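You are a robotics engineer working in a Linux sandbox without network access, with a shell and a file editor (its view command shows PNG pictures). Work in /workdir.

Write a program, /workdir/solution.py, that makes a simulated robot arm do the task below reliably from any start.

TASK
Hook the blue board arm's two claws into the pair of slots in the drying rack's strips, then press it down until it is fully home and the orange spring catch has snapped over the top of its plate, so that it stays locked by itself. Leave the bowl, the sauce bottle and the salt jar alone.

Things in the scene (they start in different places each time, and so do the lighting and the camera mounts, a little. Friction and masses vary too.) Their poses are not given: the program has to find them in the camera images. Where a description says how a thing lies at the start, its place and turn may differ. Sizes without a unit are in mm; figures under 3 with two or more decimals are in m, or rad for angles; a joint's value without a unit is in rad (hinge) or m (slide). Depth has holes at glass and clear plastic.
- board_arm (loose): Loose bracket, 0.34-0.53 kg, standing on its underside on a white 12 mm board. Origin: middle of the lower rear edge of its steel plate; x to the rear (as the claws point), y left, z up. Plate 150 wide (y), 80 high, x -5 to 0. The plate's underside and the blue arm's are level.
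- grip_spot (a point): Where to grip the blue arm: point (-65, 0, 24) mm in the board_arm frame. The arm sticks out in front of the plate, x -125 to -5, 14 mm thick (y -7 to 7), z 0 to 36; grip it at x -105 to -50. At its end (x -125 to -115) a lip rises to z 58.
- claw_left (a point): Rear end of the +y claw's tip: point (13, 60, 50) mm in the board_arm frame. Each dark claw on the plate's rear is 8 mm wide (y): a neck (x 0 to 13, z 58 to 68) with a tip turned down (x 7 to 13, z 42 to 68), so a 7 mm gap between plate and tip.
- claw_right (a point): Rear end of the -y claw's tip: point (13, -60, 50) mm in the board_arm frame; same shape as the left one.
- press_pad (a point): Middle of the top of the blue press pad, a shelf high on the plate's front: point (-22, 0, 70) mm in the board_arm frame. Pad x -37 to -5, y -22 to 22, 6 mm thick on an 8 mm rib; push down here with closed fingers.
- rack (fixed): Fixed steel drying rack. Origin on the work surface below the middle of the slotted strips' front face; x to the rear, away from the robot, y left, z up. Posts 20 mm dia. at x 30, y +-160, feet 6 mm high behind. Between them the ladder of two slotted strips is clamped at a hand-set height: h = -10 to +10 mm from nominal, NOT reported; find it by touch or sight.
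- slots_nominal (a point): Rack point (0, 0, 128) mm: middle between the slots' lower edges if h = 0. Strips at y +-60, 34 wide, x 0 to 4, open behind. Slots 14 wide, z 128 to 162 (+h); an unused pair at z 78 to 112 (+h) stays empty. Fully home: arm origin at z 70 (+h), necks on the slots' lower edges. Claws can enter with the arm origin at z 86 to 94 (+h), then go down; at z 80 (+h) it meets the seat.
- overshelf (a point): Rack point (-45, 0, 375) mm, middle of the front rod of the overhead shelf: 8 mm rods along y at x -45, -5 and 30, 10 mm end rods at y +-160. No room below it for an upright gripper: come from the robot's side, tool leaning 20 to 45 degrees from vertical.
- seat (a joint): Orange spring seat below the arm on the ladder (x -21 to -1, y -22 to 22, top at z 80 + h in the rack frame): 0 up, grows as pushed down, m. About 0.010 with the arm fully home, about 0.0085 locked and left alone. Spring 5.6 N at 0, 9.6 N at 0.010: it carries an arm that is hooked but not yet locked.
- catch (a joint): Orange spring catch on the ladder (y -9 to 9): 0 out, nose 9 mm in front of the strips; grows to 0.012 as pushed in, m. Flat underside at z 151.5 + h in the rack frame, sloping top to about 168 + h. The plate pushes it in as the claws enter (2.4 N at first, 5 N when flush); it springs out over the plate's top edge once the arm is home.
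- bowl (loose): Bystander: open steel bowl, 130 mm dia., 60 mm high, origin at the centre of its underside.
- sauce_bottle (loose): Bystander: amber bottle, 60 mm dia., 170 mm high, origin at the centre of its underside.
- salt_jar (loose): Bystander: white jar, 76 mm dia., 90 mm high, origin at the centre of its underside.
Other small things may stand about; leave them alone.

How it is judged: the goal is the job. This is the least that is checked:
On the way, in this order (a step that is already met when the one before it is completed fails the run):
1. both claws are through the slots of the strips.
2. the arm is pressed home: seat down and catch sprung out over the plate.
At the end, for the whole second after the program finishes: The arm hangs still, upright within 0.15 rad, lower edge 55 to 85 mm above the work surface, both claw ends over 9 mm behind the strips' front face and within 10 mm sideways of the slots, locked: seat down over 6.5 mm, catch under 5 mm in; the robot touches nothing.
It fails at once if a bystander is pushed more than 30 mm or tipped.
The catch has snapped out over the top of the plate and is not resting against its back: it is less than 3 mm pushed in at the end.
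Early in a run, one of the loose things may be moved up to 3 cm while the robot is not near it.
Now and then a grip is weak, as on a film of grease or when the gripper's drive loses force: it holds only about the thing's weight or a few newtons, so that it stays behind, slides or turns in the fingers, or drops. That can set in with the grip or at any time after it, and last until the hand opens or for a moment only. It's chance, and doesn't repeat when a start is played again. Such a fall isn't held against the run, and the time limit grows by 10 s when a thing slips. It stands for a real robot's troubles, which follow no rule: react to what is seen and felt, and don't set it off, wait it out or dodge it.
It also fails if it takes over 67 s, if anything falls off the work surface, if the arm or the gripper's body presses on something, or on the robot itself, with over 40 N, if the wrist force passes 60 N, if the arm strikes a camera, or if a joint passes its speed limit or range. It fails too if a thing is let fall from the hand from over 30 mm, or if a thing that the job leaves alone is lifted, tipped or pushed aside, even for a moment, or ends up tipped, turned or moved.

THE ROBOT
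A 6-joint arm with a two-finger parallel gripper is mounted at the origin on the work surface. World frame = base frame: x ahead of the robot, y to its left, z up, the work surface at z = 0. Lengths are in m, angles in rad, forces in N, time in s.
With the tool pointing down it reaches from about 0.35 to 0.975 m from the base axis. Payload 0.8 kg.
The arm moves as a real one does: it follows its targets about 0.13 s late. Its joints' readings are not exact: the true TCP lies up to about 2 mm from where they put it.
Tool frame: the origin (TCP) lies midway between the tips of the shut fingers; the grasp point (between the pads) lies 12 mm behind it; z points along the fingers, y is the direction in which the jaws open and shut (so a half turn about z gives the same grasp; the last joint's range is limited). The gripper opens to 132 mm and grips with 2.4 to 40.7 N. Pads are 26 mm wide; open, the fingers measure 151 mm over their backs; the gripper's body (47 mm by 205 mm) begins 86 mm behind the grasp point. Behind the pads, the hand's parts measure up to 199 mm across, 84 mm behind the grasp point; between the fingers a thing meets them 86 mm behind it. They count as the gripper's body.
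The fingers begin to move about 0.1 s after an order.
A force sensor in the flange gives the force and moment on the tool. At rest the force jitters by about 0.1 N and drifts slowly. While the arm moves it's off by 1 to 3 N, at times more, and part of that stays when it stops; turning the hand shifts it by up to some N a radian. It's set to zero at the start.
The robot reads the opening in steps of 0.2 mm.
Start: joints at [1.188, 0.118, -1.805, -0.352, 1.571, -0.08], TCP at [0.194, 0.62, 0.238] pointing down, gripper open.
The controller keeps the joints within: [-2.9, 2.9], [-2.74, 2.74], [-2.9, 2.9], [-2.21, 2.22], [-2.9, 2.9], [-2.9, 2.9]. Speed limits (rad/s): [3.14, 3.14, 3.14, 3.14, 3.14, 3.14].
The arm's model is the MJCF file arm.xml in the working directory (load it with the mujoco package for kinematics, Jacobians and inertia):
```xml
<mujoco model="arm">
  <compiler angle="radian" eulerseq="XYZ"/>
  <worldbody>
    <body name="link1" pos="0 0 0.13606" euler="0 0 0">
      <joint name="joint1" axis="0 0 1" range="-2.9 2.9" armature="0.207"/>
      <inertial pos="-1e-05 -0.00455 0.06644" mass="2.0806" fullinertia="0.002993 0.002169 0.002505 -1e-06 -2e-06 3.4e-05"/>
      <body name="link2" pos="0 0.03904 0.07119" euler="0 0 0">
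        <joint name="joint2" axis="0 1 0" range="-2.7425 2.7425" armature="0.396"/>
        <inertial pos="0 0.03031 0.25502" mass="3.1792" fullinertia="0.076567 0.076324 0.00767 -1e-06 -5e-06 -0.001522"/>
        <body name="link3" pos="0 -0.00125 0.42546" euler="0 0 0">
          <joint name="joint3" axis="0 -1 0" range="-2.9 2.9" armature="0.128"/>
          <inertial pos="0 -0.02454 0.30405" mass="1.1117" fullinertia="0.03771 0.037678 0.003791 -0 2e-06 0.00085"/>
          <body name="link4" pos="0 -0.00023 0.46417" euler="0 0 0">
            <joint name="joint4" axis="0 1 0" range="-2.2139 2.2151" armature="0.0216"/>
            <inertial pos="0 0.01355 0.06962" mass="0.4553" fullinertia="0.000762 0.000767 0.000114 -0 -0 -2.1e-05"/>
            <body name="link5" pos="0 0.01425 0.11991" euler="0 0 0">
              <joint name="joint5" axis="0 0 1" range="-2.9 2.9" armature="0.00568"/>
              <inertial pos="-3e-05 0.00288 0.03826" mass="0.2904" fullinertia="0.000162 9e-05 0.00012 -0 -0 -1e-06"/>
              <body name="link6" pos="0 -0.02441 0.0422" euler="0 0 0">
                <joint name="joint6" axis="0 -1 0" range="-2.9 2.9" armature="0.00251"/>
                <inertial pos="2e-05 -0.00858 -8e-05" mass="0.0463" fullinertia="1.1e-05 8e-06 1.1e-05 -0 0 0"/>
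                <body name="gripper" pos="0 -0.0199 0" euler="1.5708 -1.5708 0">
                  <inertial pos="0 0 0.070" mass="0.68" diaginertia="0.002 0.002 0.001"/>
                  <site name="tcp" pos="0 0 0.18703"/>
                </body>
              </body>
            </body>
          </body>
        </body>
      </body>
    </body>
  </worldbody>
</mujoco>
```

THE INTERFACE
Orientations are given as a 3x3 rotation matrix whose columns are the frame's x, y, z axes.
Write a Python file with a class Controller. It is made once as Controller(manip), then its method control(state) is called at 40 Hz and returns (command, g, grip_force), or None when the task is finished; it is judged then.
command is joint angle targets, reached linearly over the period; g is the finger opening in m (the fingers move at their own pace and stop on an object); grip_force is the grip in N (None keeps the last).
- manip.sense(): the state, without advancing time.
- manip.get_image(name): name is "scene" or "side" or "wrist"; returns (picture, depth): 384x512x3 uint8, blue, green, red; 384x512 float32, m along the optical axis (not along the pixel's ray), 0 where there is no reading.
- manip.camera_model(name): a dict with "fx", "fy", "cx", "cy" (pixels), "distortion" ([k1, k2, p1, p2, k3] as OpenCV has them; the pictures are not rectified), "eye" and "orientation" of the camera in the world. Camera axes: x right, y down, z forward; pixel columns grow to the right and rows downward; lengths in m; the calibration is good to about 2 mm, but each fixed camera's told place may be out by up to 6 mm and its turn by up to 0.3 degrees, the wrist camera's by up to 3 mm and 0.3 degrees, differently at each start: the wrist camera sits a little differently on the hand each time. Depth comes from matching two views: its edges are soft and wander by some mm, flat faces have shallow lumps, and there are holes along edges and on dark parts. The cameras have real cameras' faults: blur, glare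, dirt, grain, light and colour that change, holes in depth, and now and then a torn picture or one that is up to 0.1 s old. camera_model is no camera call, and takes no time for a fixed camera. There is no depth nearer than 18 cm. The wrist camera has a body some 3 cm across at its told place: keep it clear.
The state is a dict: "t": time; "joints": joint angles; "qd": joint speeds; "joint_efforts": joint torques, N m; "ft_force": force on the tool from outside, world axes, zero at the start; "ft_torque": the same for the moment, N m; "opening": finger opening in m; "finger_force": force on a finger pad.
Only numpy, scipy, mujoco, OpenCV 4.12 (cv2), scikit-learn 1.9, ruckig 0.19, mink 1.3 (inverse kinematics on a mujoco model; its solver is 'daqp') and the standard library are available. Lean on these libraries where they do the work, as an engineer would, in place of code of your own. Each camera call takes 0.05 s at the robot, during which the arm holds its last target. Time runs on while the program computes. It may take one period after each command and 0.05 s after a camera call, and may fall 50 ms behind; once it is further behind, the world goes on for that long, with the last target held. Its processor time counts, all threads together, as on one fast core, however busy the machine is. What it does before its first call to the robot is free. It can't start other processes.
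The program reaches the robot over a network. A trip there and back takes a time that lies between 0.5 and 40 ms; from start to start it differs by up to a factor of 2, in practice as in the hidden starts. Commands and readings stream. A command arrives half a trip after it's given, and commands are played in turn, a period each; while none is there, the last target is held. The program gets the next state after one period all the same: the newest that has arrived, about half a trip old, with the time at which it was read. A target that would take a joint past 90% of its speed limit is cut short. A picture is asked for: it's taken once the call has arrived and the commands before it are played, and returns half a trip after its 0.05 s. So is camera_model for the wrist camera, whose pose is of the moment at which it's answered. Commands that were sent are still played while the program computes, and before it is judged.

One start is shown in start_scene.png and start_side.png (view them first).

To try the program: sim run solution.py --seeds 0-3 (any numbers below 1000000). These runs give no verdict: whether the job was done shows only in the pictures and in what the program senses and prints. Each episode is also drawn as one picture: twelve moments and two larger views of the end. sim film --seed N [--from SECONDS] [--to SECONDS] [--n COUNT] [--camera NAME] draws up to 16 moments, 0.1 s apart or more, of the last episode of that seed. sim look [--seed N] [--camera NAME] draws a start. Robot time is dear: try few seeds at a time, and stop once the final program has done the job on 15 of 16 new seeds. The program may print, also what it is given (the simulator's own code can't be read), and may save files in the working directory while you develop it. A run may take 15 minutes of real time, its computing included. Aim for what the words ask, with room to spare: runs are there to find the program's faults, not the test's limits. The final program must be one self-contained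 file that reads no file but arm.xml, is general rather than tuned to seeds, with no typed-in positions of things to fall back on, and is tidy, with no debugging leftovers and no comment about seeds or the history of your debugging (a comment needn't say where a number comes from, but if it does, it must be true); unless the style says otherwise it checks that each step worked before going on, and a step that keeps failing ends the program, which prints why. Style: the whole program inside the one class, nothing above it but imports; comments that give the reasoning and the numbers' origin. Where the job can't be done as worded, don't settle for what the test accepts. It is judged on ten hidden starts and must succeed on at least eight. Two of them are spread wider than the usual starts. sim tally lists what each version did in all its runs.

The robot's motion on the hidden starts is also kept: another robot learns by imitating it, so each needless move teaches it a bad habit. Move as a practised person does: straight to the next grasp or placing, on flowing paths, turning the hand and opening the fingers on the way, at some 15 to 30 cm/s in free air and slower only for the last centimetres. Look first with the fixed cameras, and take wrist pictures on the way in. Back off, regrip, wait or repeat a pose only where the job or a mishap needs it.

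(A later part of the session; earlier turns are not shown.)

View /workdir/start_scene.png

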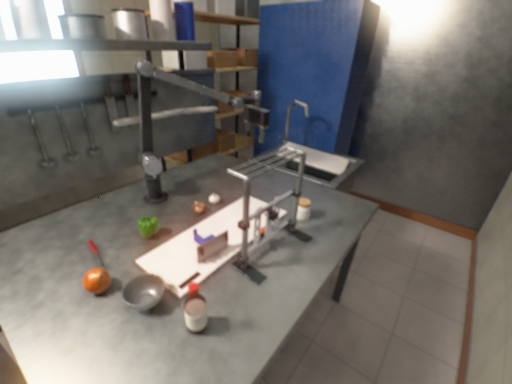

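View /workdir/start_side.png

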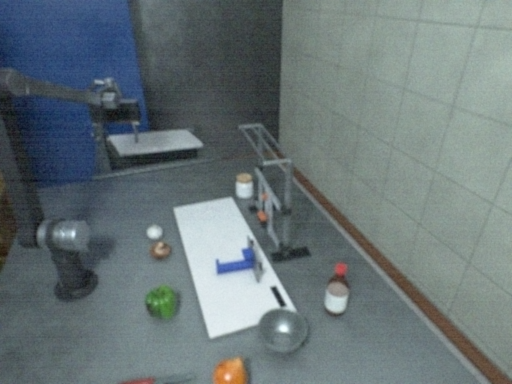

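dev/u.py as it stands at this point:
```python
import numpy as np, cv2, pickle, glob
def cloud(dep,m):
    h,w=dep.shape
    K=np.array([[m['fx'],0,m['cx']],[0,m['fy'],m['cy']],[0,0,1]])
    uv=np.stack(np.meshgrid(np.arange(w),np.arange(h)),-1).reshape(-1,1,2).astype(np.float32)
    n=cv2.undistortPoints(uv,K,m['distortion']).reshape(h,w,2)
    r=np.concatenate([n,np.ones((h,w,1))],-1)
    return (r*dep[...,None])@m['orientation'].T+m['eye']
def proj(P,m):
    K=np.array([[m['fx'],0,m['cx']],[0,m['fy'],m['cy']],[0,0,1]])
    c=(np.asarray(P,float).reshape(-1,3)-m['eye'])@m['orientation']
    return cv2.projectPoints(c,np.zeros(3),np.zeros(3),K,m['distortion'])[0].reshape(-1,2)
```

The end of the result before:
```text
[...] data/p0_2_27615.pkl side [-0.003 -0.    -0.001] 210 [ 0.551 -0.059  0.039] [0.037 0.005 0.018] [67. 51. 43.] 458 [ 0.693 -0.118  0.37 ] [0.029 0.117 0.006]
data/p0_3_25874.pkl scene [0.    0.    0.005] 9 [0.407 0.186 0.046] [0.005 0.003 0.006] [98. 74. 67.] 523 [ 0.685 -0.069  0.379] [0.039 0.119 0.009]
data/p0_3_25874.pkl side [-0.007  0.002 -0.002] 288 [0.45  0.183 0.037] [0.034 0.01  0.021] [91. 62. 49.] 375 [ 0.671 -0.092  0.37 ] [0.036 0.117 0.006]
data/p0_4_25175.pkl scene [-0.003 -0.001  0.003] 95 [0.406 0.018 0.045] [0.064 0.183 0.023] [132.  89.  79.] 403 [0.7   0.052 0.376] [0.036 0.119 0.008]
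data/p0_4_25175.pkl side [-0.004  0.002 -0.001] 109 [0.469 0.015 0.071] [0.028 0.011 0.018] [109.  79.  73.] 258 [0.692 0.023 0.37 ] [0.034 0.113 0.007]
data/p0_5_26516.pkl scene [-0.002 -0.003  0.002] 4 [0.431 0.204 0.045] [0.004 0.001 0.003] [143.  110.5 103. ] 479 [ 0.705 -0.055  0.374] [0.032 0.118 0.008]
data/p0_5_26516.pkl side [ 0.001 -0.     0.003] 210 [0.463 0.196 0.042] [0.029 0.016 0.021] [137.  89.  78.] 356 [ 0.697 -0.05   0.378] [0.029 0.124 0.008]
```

```bash
cd /workdir; cat > dev/probe1.py <<'E'
import numpy as np, pickle, time, os, cv2, mujoco
from scipy.spatial.transform import Rotation as Rot
from scipy.optimize import least_squares
from scipy import ndimage
np.set_printoptions(precision=4,suppress=True)
DT=0.025
BR=np.array([[-5,0,-75,75,0,80],[-125,-5,-7,7,0,36],[-125,-115,-7,7,0,58],[-37,-5,-22,22,64,70],[-37,-5,-4,4,36,64],[0,13,56,64,42,68],[0,13,-64,-56,42,68]])/1000
RK=np.array([[21,39,151,169,0,375],[21,39,-169,-151,0,375],[-49,-41,-160,160,371,379],[-9,-1,-160,160,371,379],[26,34,-160,160,371,379],[-45,30,155,165,370,380],[-45,30,-165,-155,370,380],[0,4,43,77,60,180],[0,4,-77,-43,60,180]])/1000
def sdf(p,B):
    q=np.maximum(B[None,:,::2]-p[:,None],p[:,None]-B[None,:,1::2])
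    return (np.linalg.norm(np.maximum(q,0),axis=2)+np.minimum(q.max(2),0)).min(1)
def Rz(a): return Rot.from_euler('z',a).as_matrix()
def cloud(dep,m):
    h,w=dep.shape
    K=np.array([[m['fx'],0,m['cx']],[0,m['fy'],m['cy']],[0,0,1]])
    uv=np.stack(np.meshgrid(np.arange(w),np.arange(h)),-1).reshape(-1,1,2).astype(np.float32)
    n=cv2.undistortPoints(uv,K,m['distortion']).reshape(h,w,2)
    r=np.concatenate([n,np.ones((h,w,1))],-1)
    return (r*dep[...,None])@m['orientation'].T+m['eye']
def fit(P,B,x0,z):
    P=P[::max(1,len(P)//500)]
    r=least_squares(lambda x:sdf((P-[x[0],x[1],z])@Rz(x[2]),B),x0,loss='cauchy',f_scale=0.004,x_scale=[1,1,10],max_nfev=15)
    return r.x,r.cost
def coarse(shots):
    Ps=[];Bs=[]
    for (im,dep),m in shots:
        P=cloud(dep,m);k=(dep>0)&(np.hypot(P[...,0],P[...,1])<1.0)&(P[...,0]>0.3)&(P[...,2]>0.022)
        f=im[k].astype(float);Ps.append(P[k]);Bs.append((f[:,0]>1.25*f[:,2]+5)&(f[:,0]>1.12*f[:,1]))
    P=np.vstack(Ps);b=np.concatenate(Bs)&(P[:,2]<0.1)
    hi=P[(P[:,2]>0.35)&(P[:,2]<0.4)];c=np.median(hi,0);hi=hi[np.linalg.norm(hi-c,axis=1)<.25]
    v=np.linalg.svd(hi[:,:2]-hi[:,:2].mean(0),full_matrices=False)[2][1];v*=np.sign(v@c[:2])
    near=P[(np.linalg.norm(P[:,:2]-c[:2],axis=1)<.24)&(P[:,2]>.22)&(P[:,2]<.4)]
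    rack,_=fit(near,RK,[*hi[:,:2].mean(0),np.arctan2(v[1],v[0])],0)
    c=np.median(P[b],0);L=(P-[*rack[:2],0])@Rz(rack[2])
    near=P[(np.linalg.norm(P[:,:2]-c[:2],axis=1)<.12)&(P[:,2]<.1)&(L[:,0]<-0.03)]
    br=min((fit(near,BR,[c[0]+.05*np.cos(a),c[1]+.05*np.sin(a),a],.012) for a in (-.4,0,.4)),key=lambda r:r[1])[0]
    return rack,br
class Controller:
    def __init__(s, m):
        s.m=m; s.M=mujoco.MjModel.from_xml_path('arm.xml'); s.D=mujoco.MjData(s.M)
        s.q=np.array([1.188, 0.118, -1.805, -0.352, 1.571, -0.08]); p,R=s.fk(s.q)
        s.base=np.r_[p,np.arctan2(R[1,0],R[0,0]),0]; s.moves=[]; s.g=0.132; s.f=40
        s.gen=s.run(); s.log=[]; s.pics=[]
    def fk(s,q):
        s.D.qpos[:]=q; mujoco.mj_kinematics(s.M,s.D); mujoco.mj_comPos(s.M,s.D)
        return s.D.site_xpos[0].copy(),s.D.site_xmat[0].reshape(3,3).copy()
    def R(s,x): return Rot.from_euler('ZY',[x[3],-x[4]]).as_matrix()@np.diag([1,-1,-1.])
    def ik(s,x):
        q=s.q.copy();J=np.zeros((6,6));Rt=s.R(x)
        for _ in range(4):
            p,R=s.fk(q);mujoco.mj_jacSite(s.M,s.D,J[:3],J[3:],0)
            q+=np.linalg.solve(J.T@J+1e-6*np.eye(6),J.T@np.r_[x[:3]-p,Rot.from_matrix(Rt@R.T).as_rotvec()])
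        return q
    def go(s,x,T):
        a=s.base.copy();n=int(T/DT)
        for i in range(1,n+1):
            u=i/n;s.base=a+(np.array(x)-a)*u**3*(10-15*u+6*u*u);yield
    def wait(s,T):
        for i in range(int(T/DT)): yield
    def pic(s,tag,n='wrist'):
        a=s.m.sense();im=s.m.get_image(n);b=s.m.sense();m=s.m.camera_model(n);c=s.m.sense()
        s.pics.append(dict(tag=tag,im=im,m=m,a=a,b=b,c=c,n=n));return im,m
    def run(s):
        rack,br=coarse([s.pic('c',n) for n in ('scene','side')]);print(rack,br)
        s.rack,s.br=rack,br
        yield
        B=lambda p:np.r_[br[:2],.012]+Rz(br[2])@p
        K=lambda p:np.r_[rack[:2],0]+Rz(rack[2])@p
        a=0.5
        yield from s.go([*K([-.24,0.15,.24]),rack[2],.6],2.5); yield from s.wait(.4); s.pic('far')
        yield from s.go([*K([-.2,0.0,.15]),rack[2],.75],1.2); yield from s.wait(.4); s.pic('far2')
        s.g=.06
        yield from s.go([*B([-.12,0,.13]),br[2],a],1.2); yield from s.wait(.4); s.pic('pre')
        yield from s.go([*B([-.085,0,.07]),br[2],a],.8); yield from s.wait(.4); s.pic('pre2')
        yield from s.go([*B([-.057,0,.0125]),br[2],a],1); yield from s.wait(.4); s.pic('at')
        s.g=0; yield from s.wait(1); s.pic('grip')
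        yield from s.go([*B([-.057,0,.035]),br[2],a],.7); yield from s.wait(.4); s.pic('lift')
        yield from s.go([*K([-.057-.07,0,.0125+.06]),rack[2],a],1.5); yield from s.wait(.4); s.pic('r70low')
        yield from s.go([*K([-.057-.05,0,.0125+.09]),rack[2],a],1); yield from s.wait(.4); s.pic('r50')
        yield from s.go([*K([-.057-.025,0,.0125+.095]),rack[2],a],.7); yield from s.wait(.4); s.pic('r25');s.pic('e','side')
    def control(s, st):
        s.st=st
        try: next(s.gen)
        except StopIteration:
            pickle.dump(dict(log=s.log,pics=s.pics,rack=s.rack,br=s.br),open('data/p1_%d.pkl'%(s.pics[1]['m']['eye'][0]*1e5),'wb'));return None
        s.q=s.ik(s.base); s.log.append(dict(st,cmd=s.q.copy(),x=s.base.copy()))
        return s.q,s.g,s.f
E
python - <<'E'
import sys;sys.path.insert(0,'dev')
from probe1 import *
import glob
for f in sorted(glob.glob('data/p0_*')):
    d=pickle.load(open(f,'rb'))
    for i in (0,1):
        t=time.time();print(f,coarse([(d[n][i],d[n+'_m']) for n in ('scene','side')]),time.time()-t)
E
```

```text
data/p0_0_26021.pkl (array([ 0.6682, -0.0404, -0.1465]), array([ 0.5711,  0.0438, -0.3149])) 0.4792032241821289
data/p0_0_26021.pkl (array([ 0.6697, -0.025 , -0.1742]), array([ 0.5705,  0.0429, -0.3208])) 0.3152801990509033
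data/p0_1_27522.pkl (array([0.6904, 0.0382, 0.1706]), array([ 0.577 , -0.0962, -0.0683])) 0.3185539245605469
data/p0_1_27522.pkl (array([0.6868, 0.0516, 0.1846]), array([ 0.5764, -0.0973, -0.066 ])) 0.33281779289245605
data/p0_2_27615.pkl (array([ 0.6927, -0.084 ,  0.0407]), array([ 0.5983, -0.048 ,  0.0439])) 0.3235304355621338
data/p0_2_27615.pkl (array([ 0.6918, -0.0977,  0.031 ]), array([ 0.5987, -0.0476,  0.0497])) 0.3433232307434082
data/p0_3_25874.pkl (array([ 0.6858, -0.0527, -0.1905]), array([ 0.5032,  0.1779, -0.1487])) 0.4019761085510254
data/p0_3_25874.pkl (array([ 0.6856, -0.053 , -0.1927]), array([ 0.5024,  0.1742, -0.1805])) 0.35015416145324707
data/p0_4_25175.pkl (array([ 0.7008,  0.0655, -0.1413]), array([0.4923, 0.0269, 0.0863])) 0.2715342044830322
data/p0_4_25175.pkl (array([ 0.7015,  0.0772, -0.1555]), array([0.495 , 0.026 , 0.0867])) 0.3086056709289551
data/p0_5_26516.pkl (array([ 0.7042, -0.0218, -0.0776]), array([ 0.5234,  0.1694, -0.4387])) 0.3303334712982178
data/p0_5_26516.pkl (array([ 0.7042, -0.0215, -0.0792]), array([ 0.5225,  0.1709, -0.422 ])) 0.4763822555541992
```

```bash
cd /workdir; sed -i 's/max_nfev=15/max_nfev=60/' dev/probe1.py; sim run dev/probe1.py --seeds 3-4; ls data pics
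```

```text
seed 3: ran (18.03 s, 0.24 s of it while the program computed)
  peaks (forces smoothed over 0.04 s; joint_speed as a share of its limit): {'wrist_N': 13.26, 'joint_speed': 0.72}
  printed:
    [ 0.6953 -0.0953 -0.0061] [ 0.5988 -0.0489  0.0419]
seed 4: ran (18.08 s, 0.16 s of it while the program computed)
  peaks (forces smoothed over 0.04 s; joint_speed as a share of its limit): {'wrist_N': 9.26, 'joint_speed': 0.71}
  printed:
    [ 0.7013  0.067  -0.1293] [0.4946 0.028  0.0888]
seed 3 drawn, picture: /workdir/pics/film_8_3.png
seed 4 drawn, picture: /workdir/pics/film_8_4.png
2 run
data:
p0_0_26021.pkl
p0_1_27522.pkl
p0_2_27615.pkl
p0_3_25874.pkl
p0_4_25175.pkl
p0_5_26516.pkl
p1_25175.pkl
p1_27615.pkl

pics:
a.png
b.png
c.png
film_8_3.png
film_8_4.png
look_1.png
look_2.png
```

```bash
cd /workdir; cat > dev/v2.py <<'E'
import sys; sys.path.insert(0,'dev')
from u import *
for j,f in enumerate(sorted(glob.glob('data/p1_*'))):
    d=pickle.load(open(f,'rb')); ims=[];ds=[]
    for p in d['pics'][2:]:
        im,dep=p['im'];im=im.copy(); cv2.putText(im,p['tag'],(5,20),0,.7,(0,0,255),2); ims.append(im)
        P=cloud(dep,p['m']);z=cv2.applyColorMap(np.clip(P[...,2]/0.22*255+20,0,255).astype(np.uint8),cv2.COLORMAP_TURBO); z[dep==0]=0; ds.append(z)
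    for nm,L in (('a',ims),('b',ds)):
        L+= [L[0]*0]*(12-len(L))
        cv2.imwrite('pics/%s%d.png'%(nm,j),np.vstack([np.hstack(L[i:i+4]) for i in (0,4,8)]))
E
python dev/v2.py
```

View /workdir/pics/film_8_4.png

View /workdir/pics/a0.png

View /workdir/pics/b0.png

View /workdir/pics/a1.png

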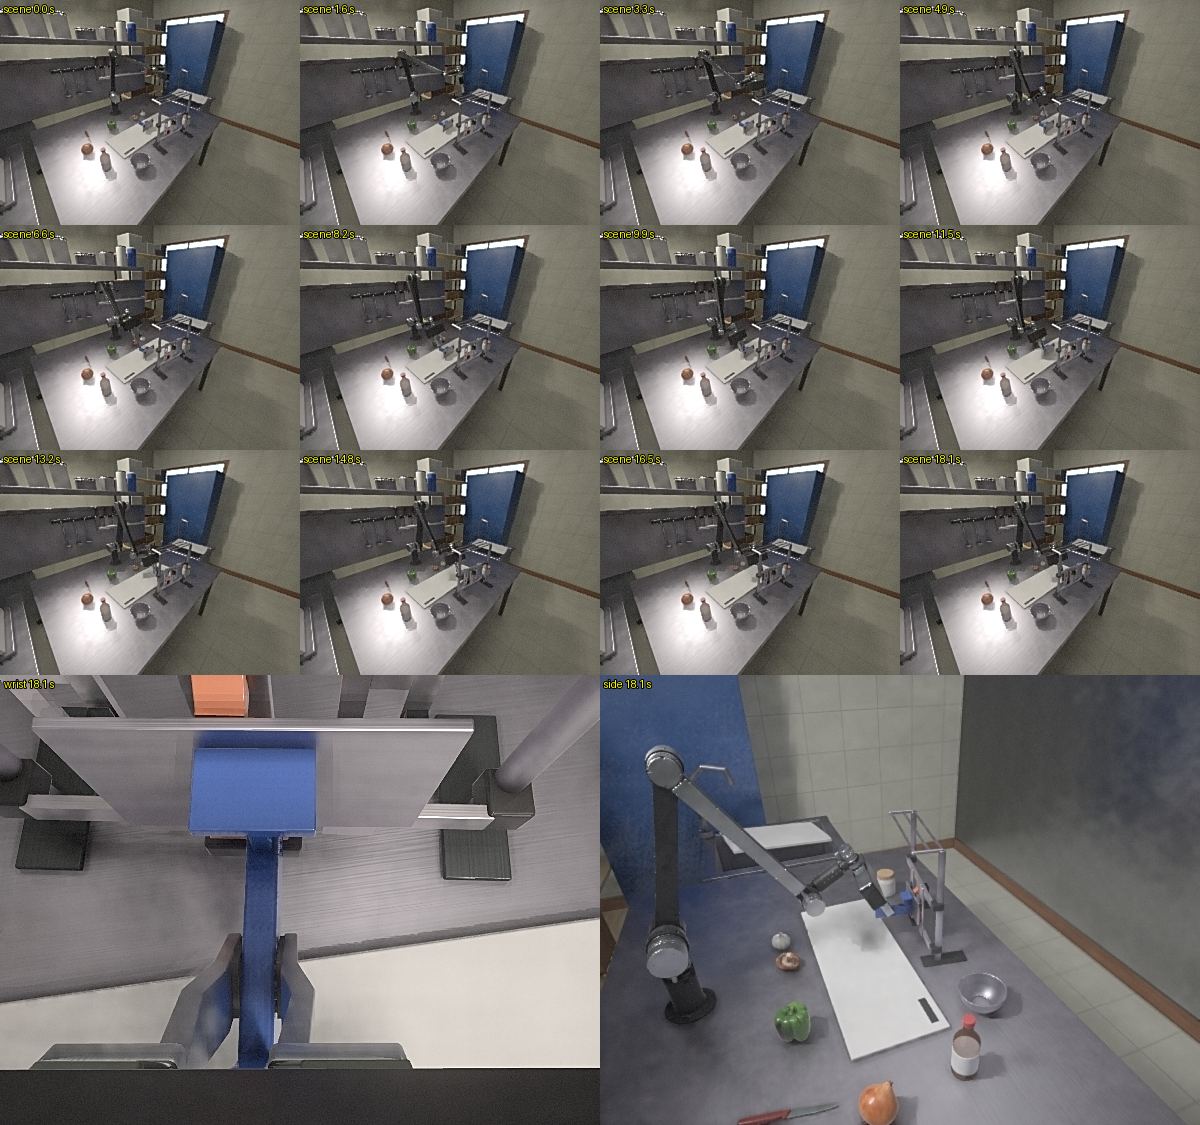

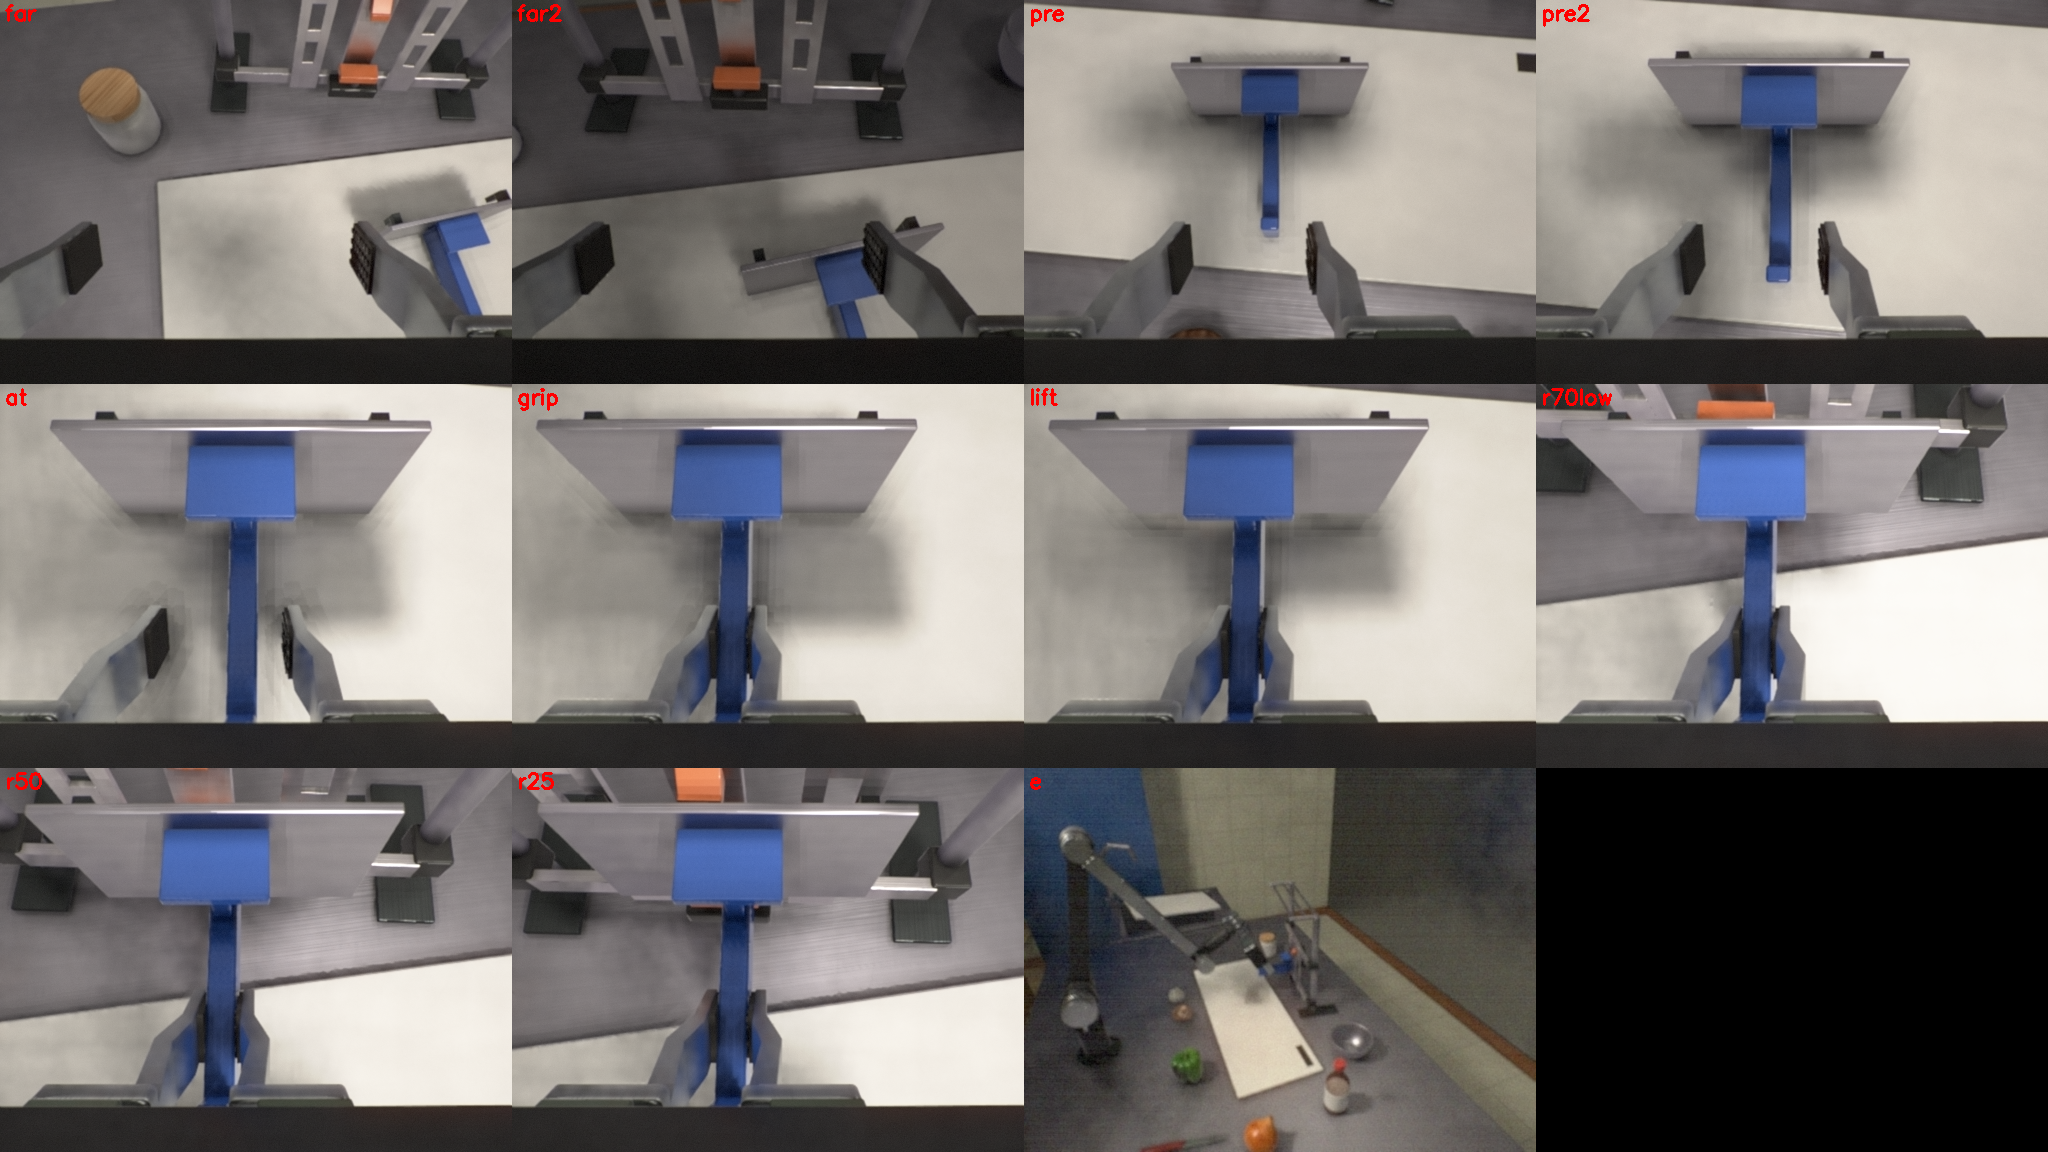

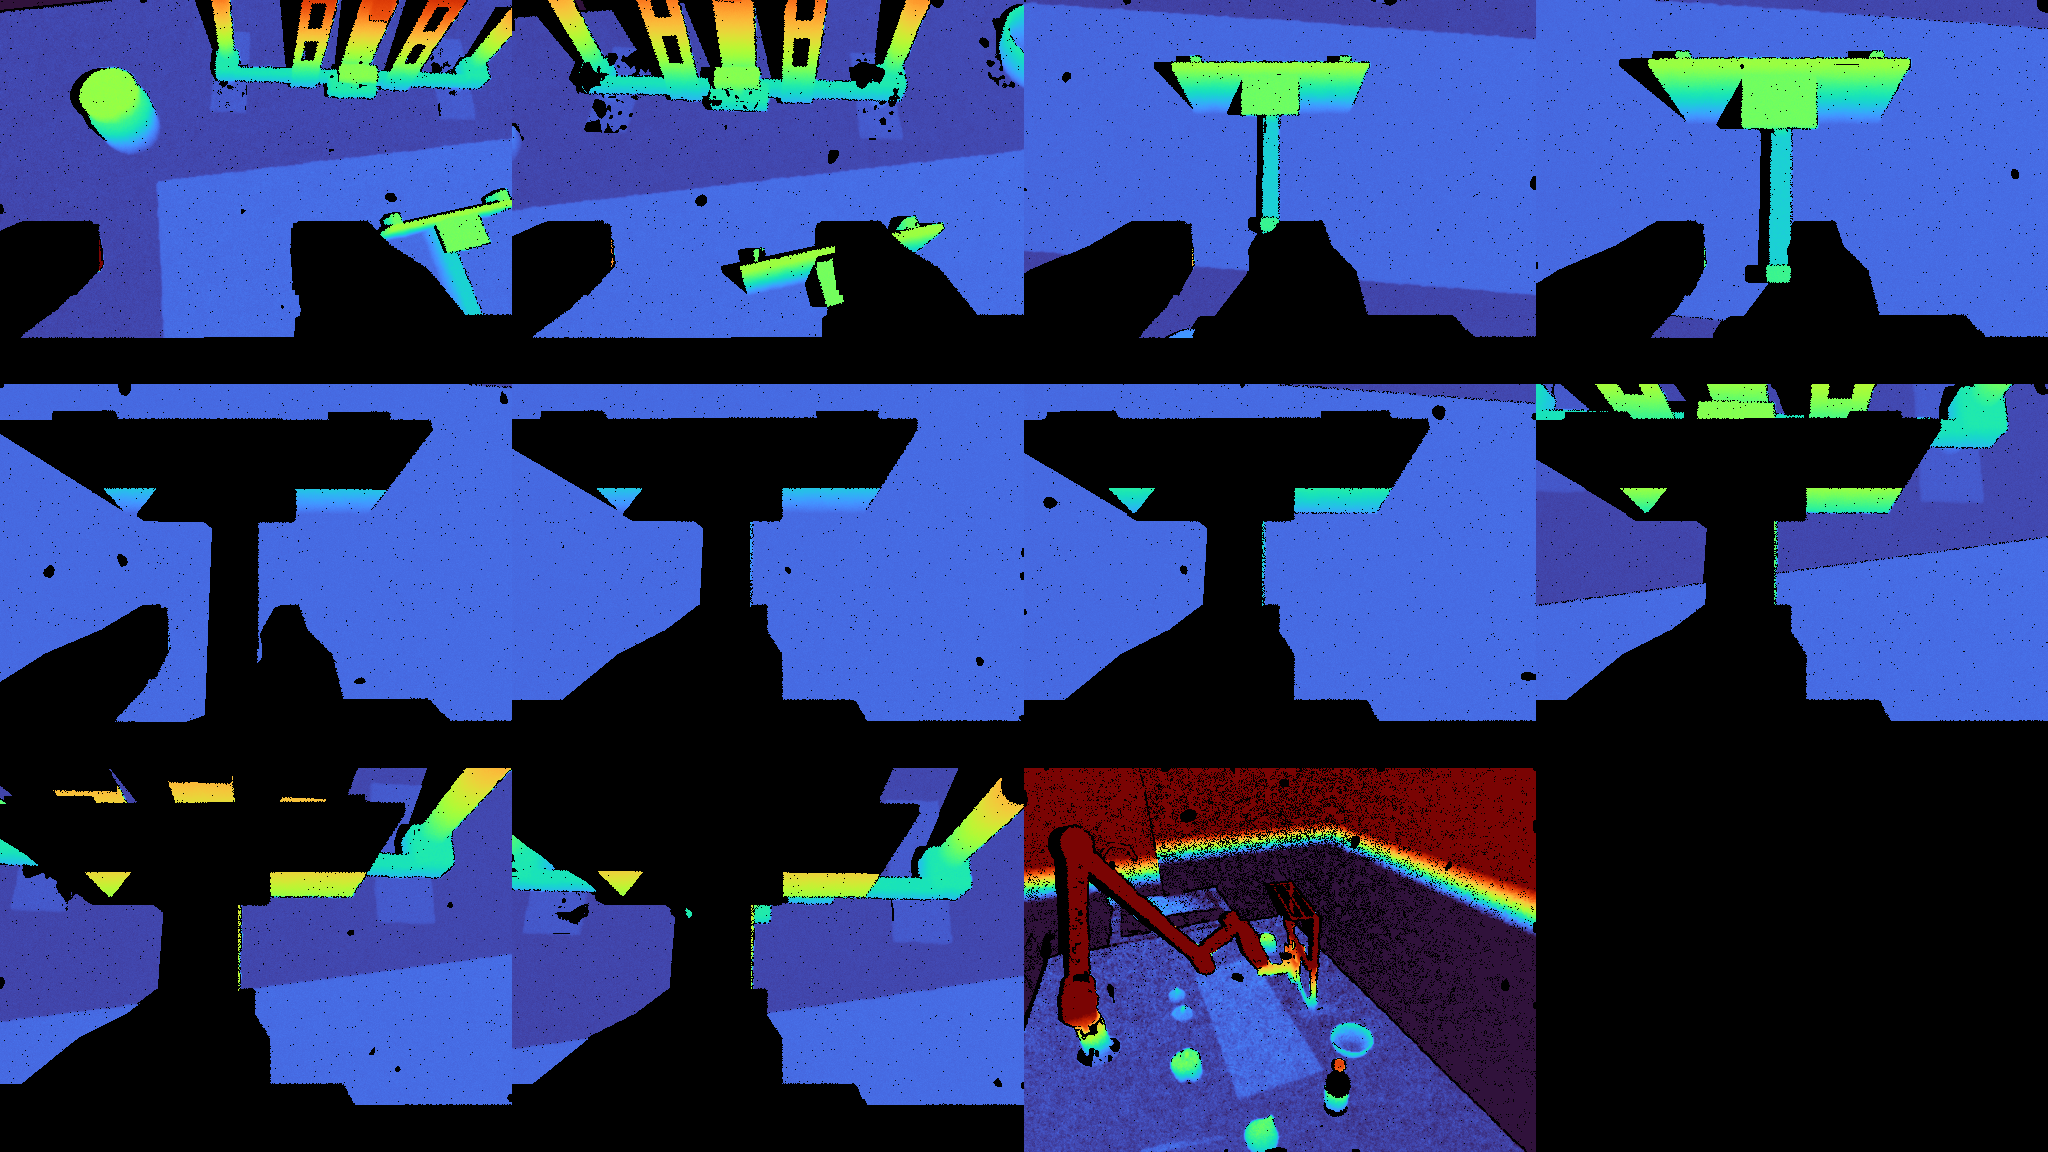

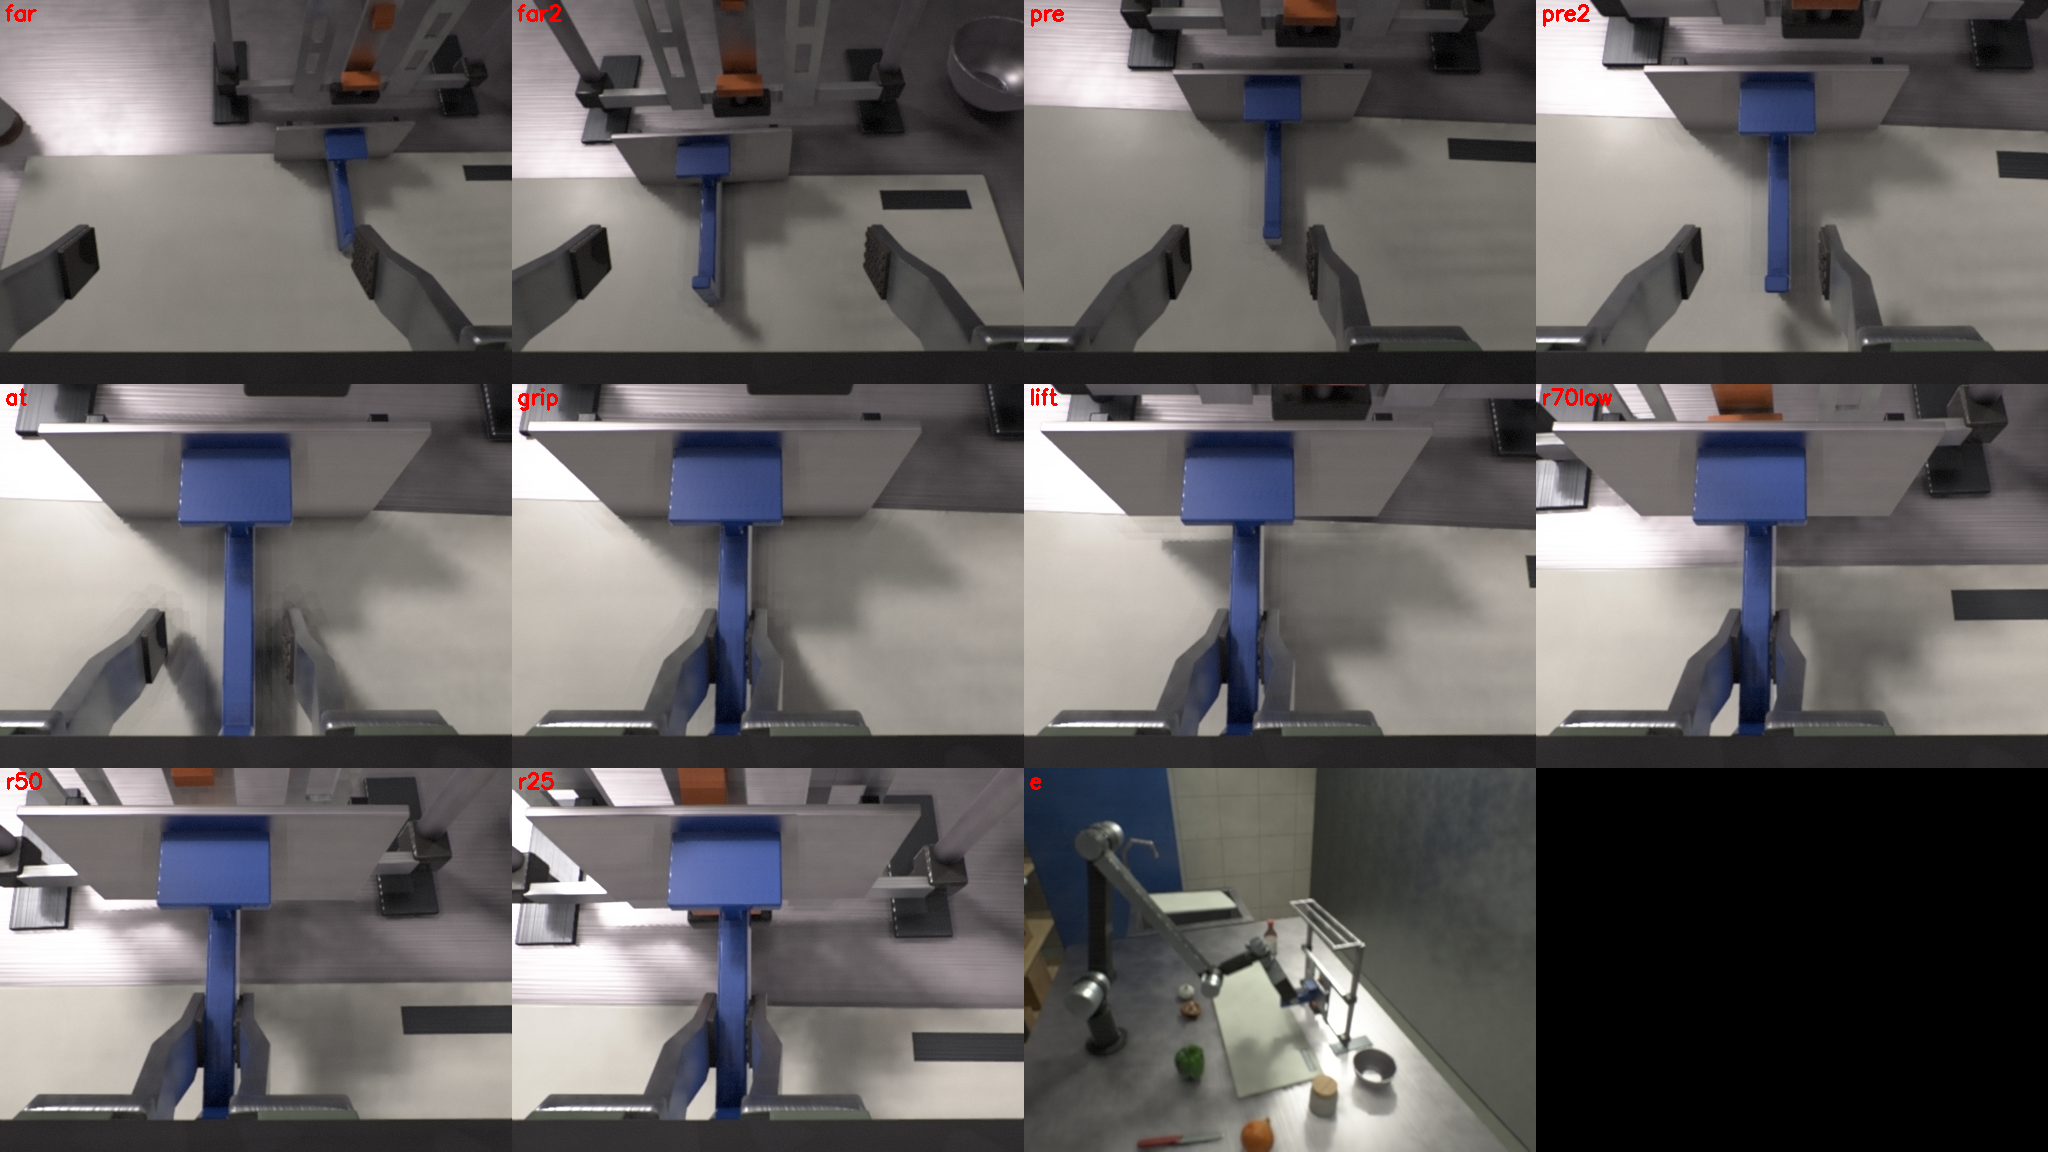

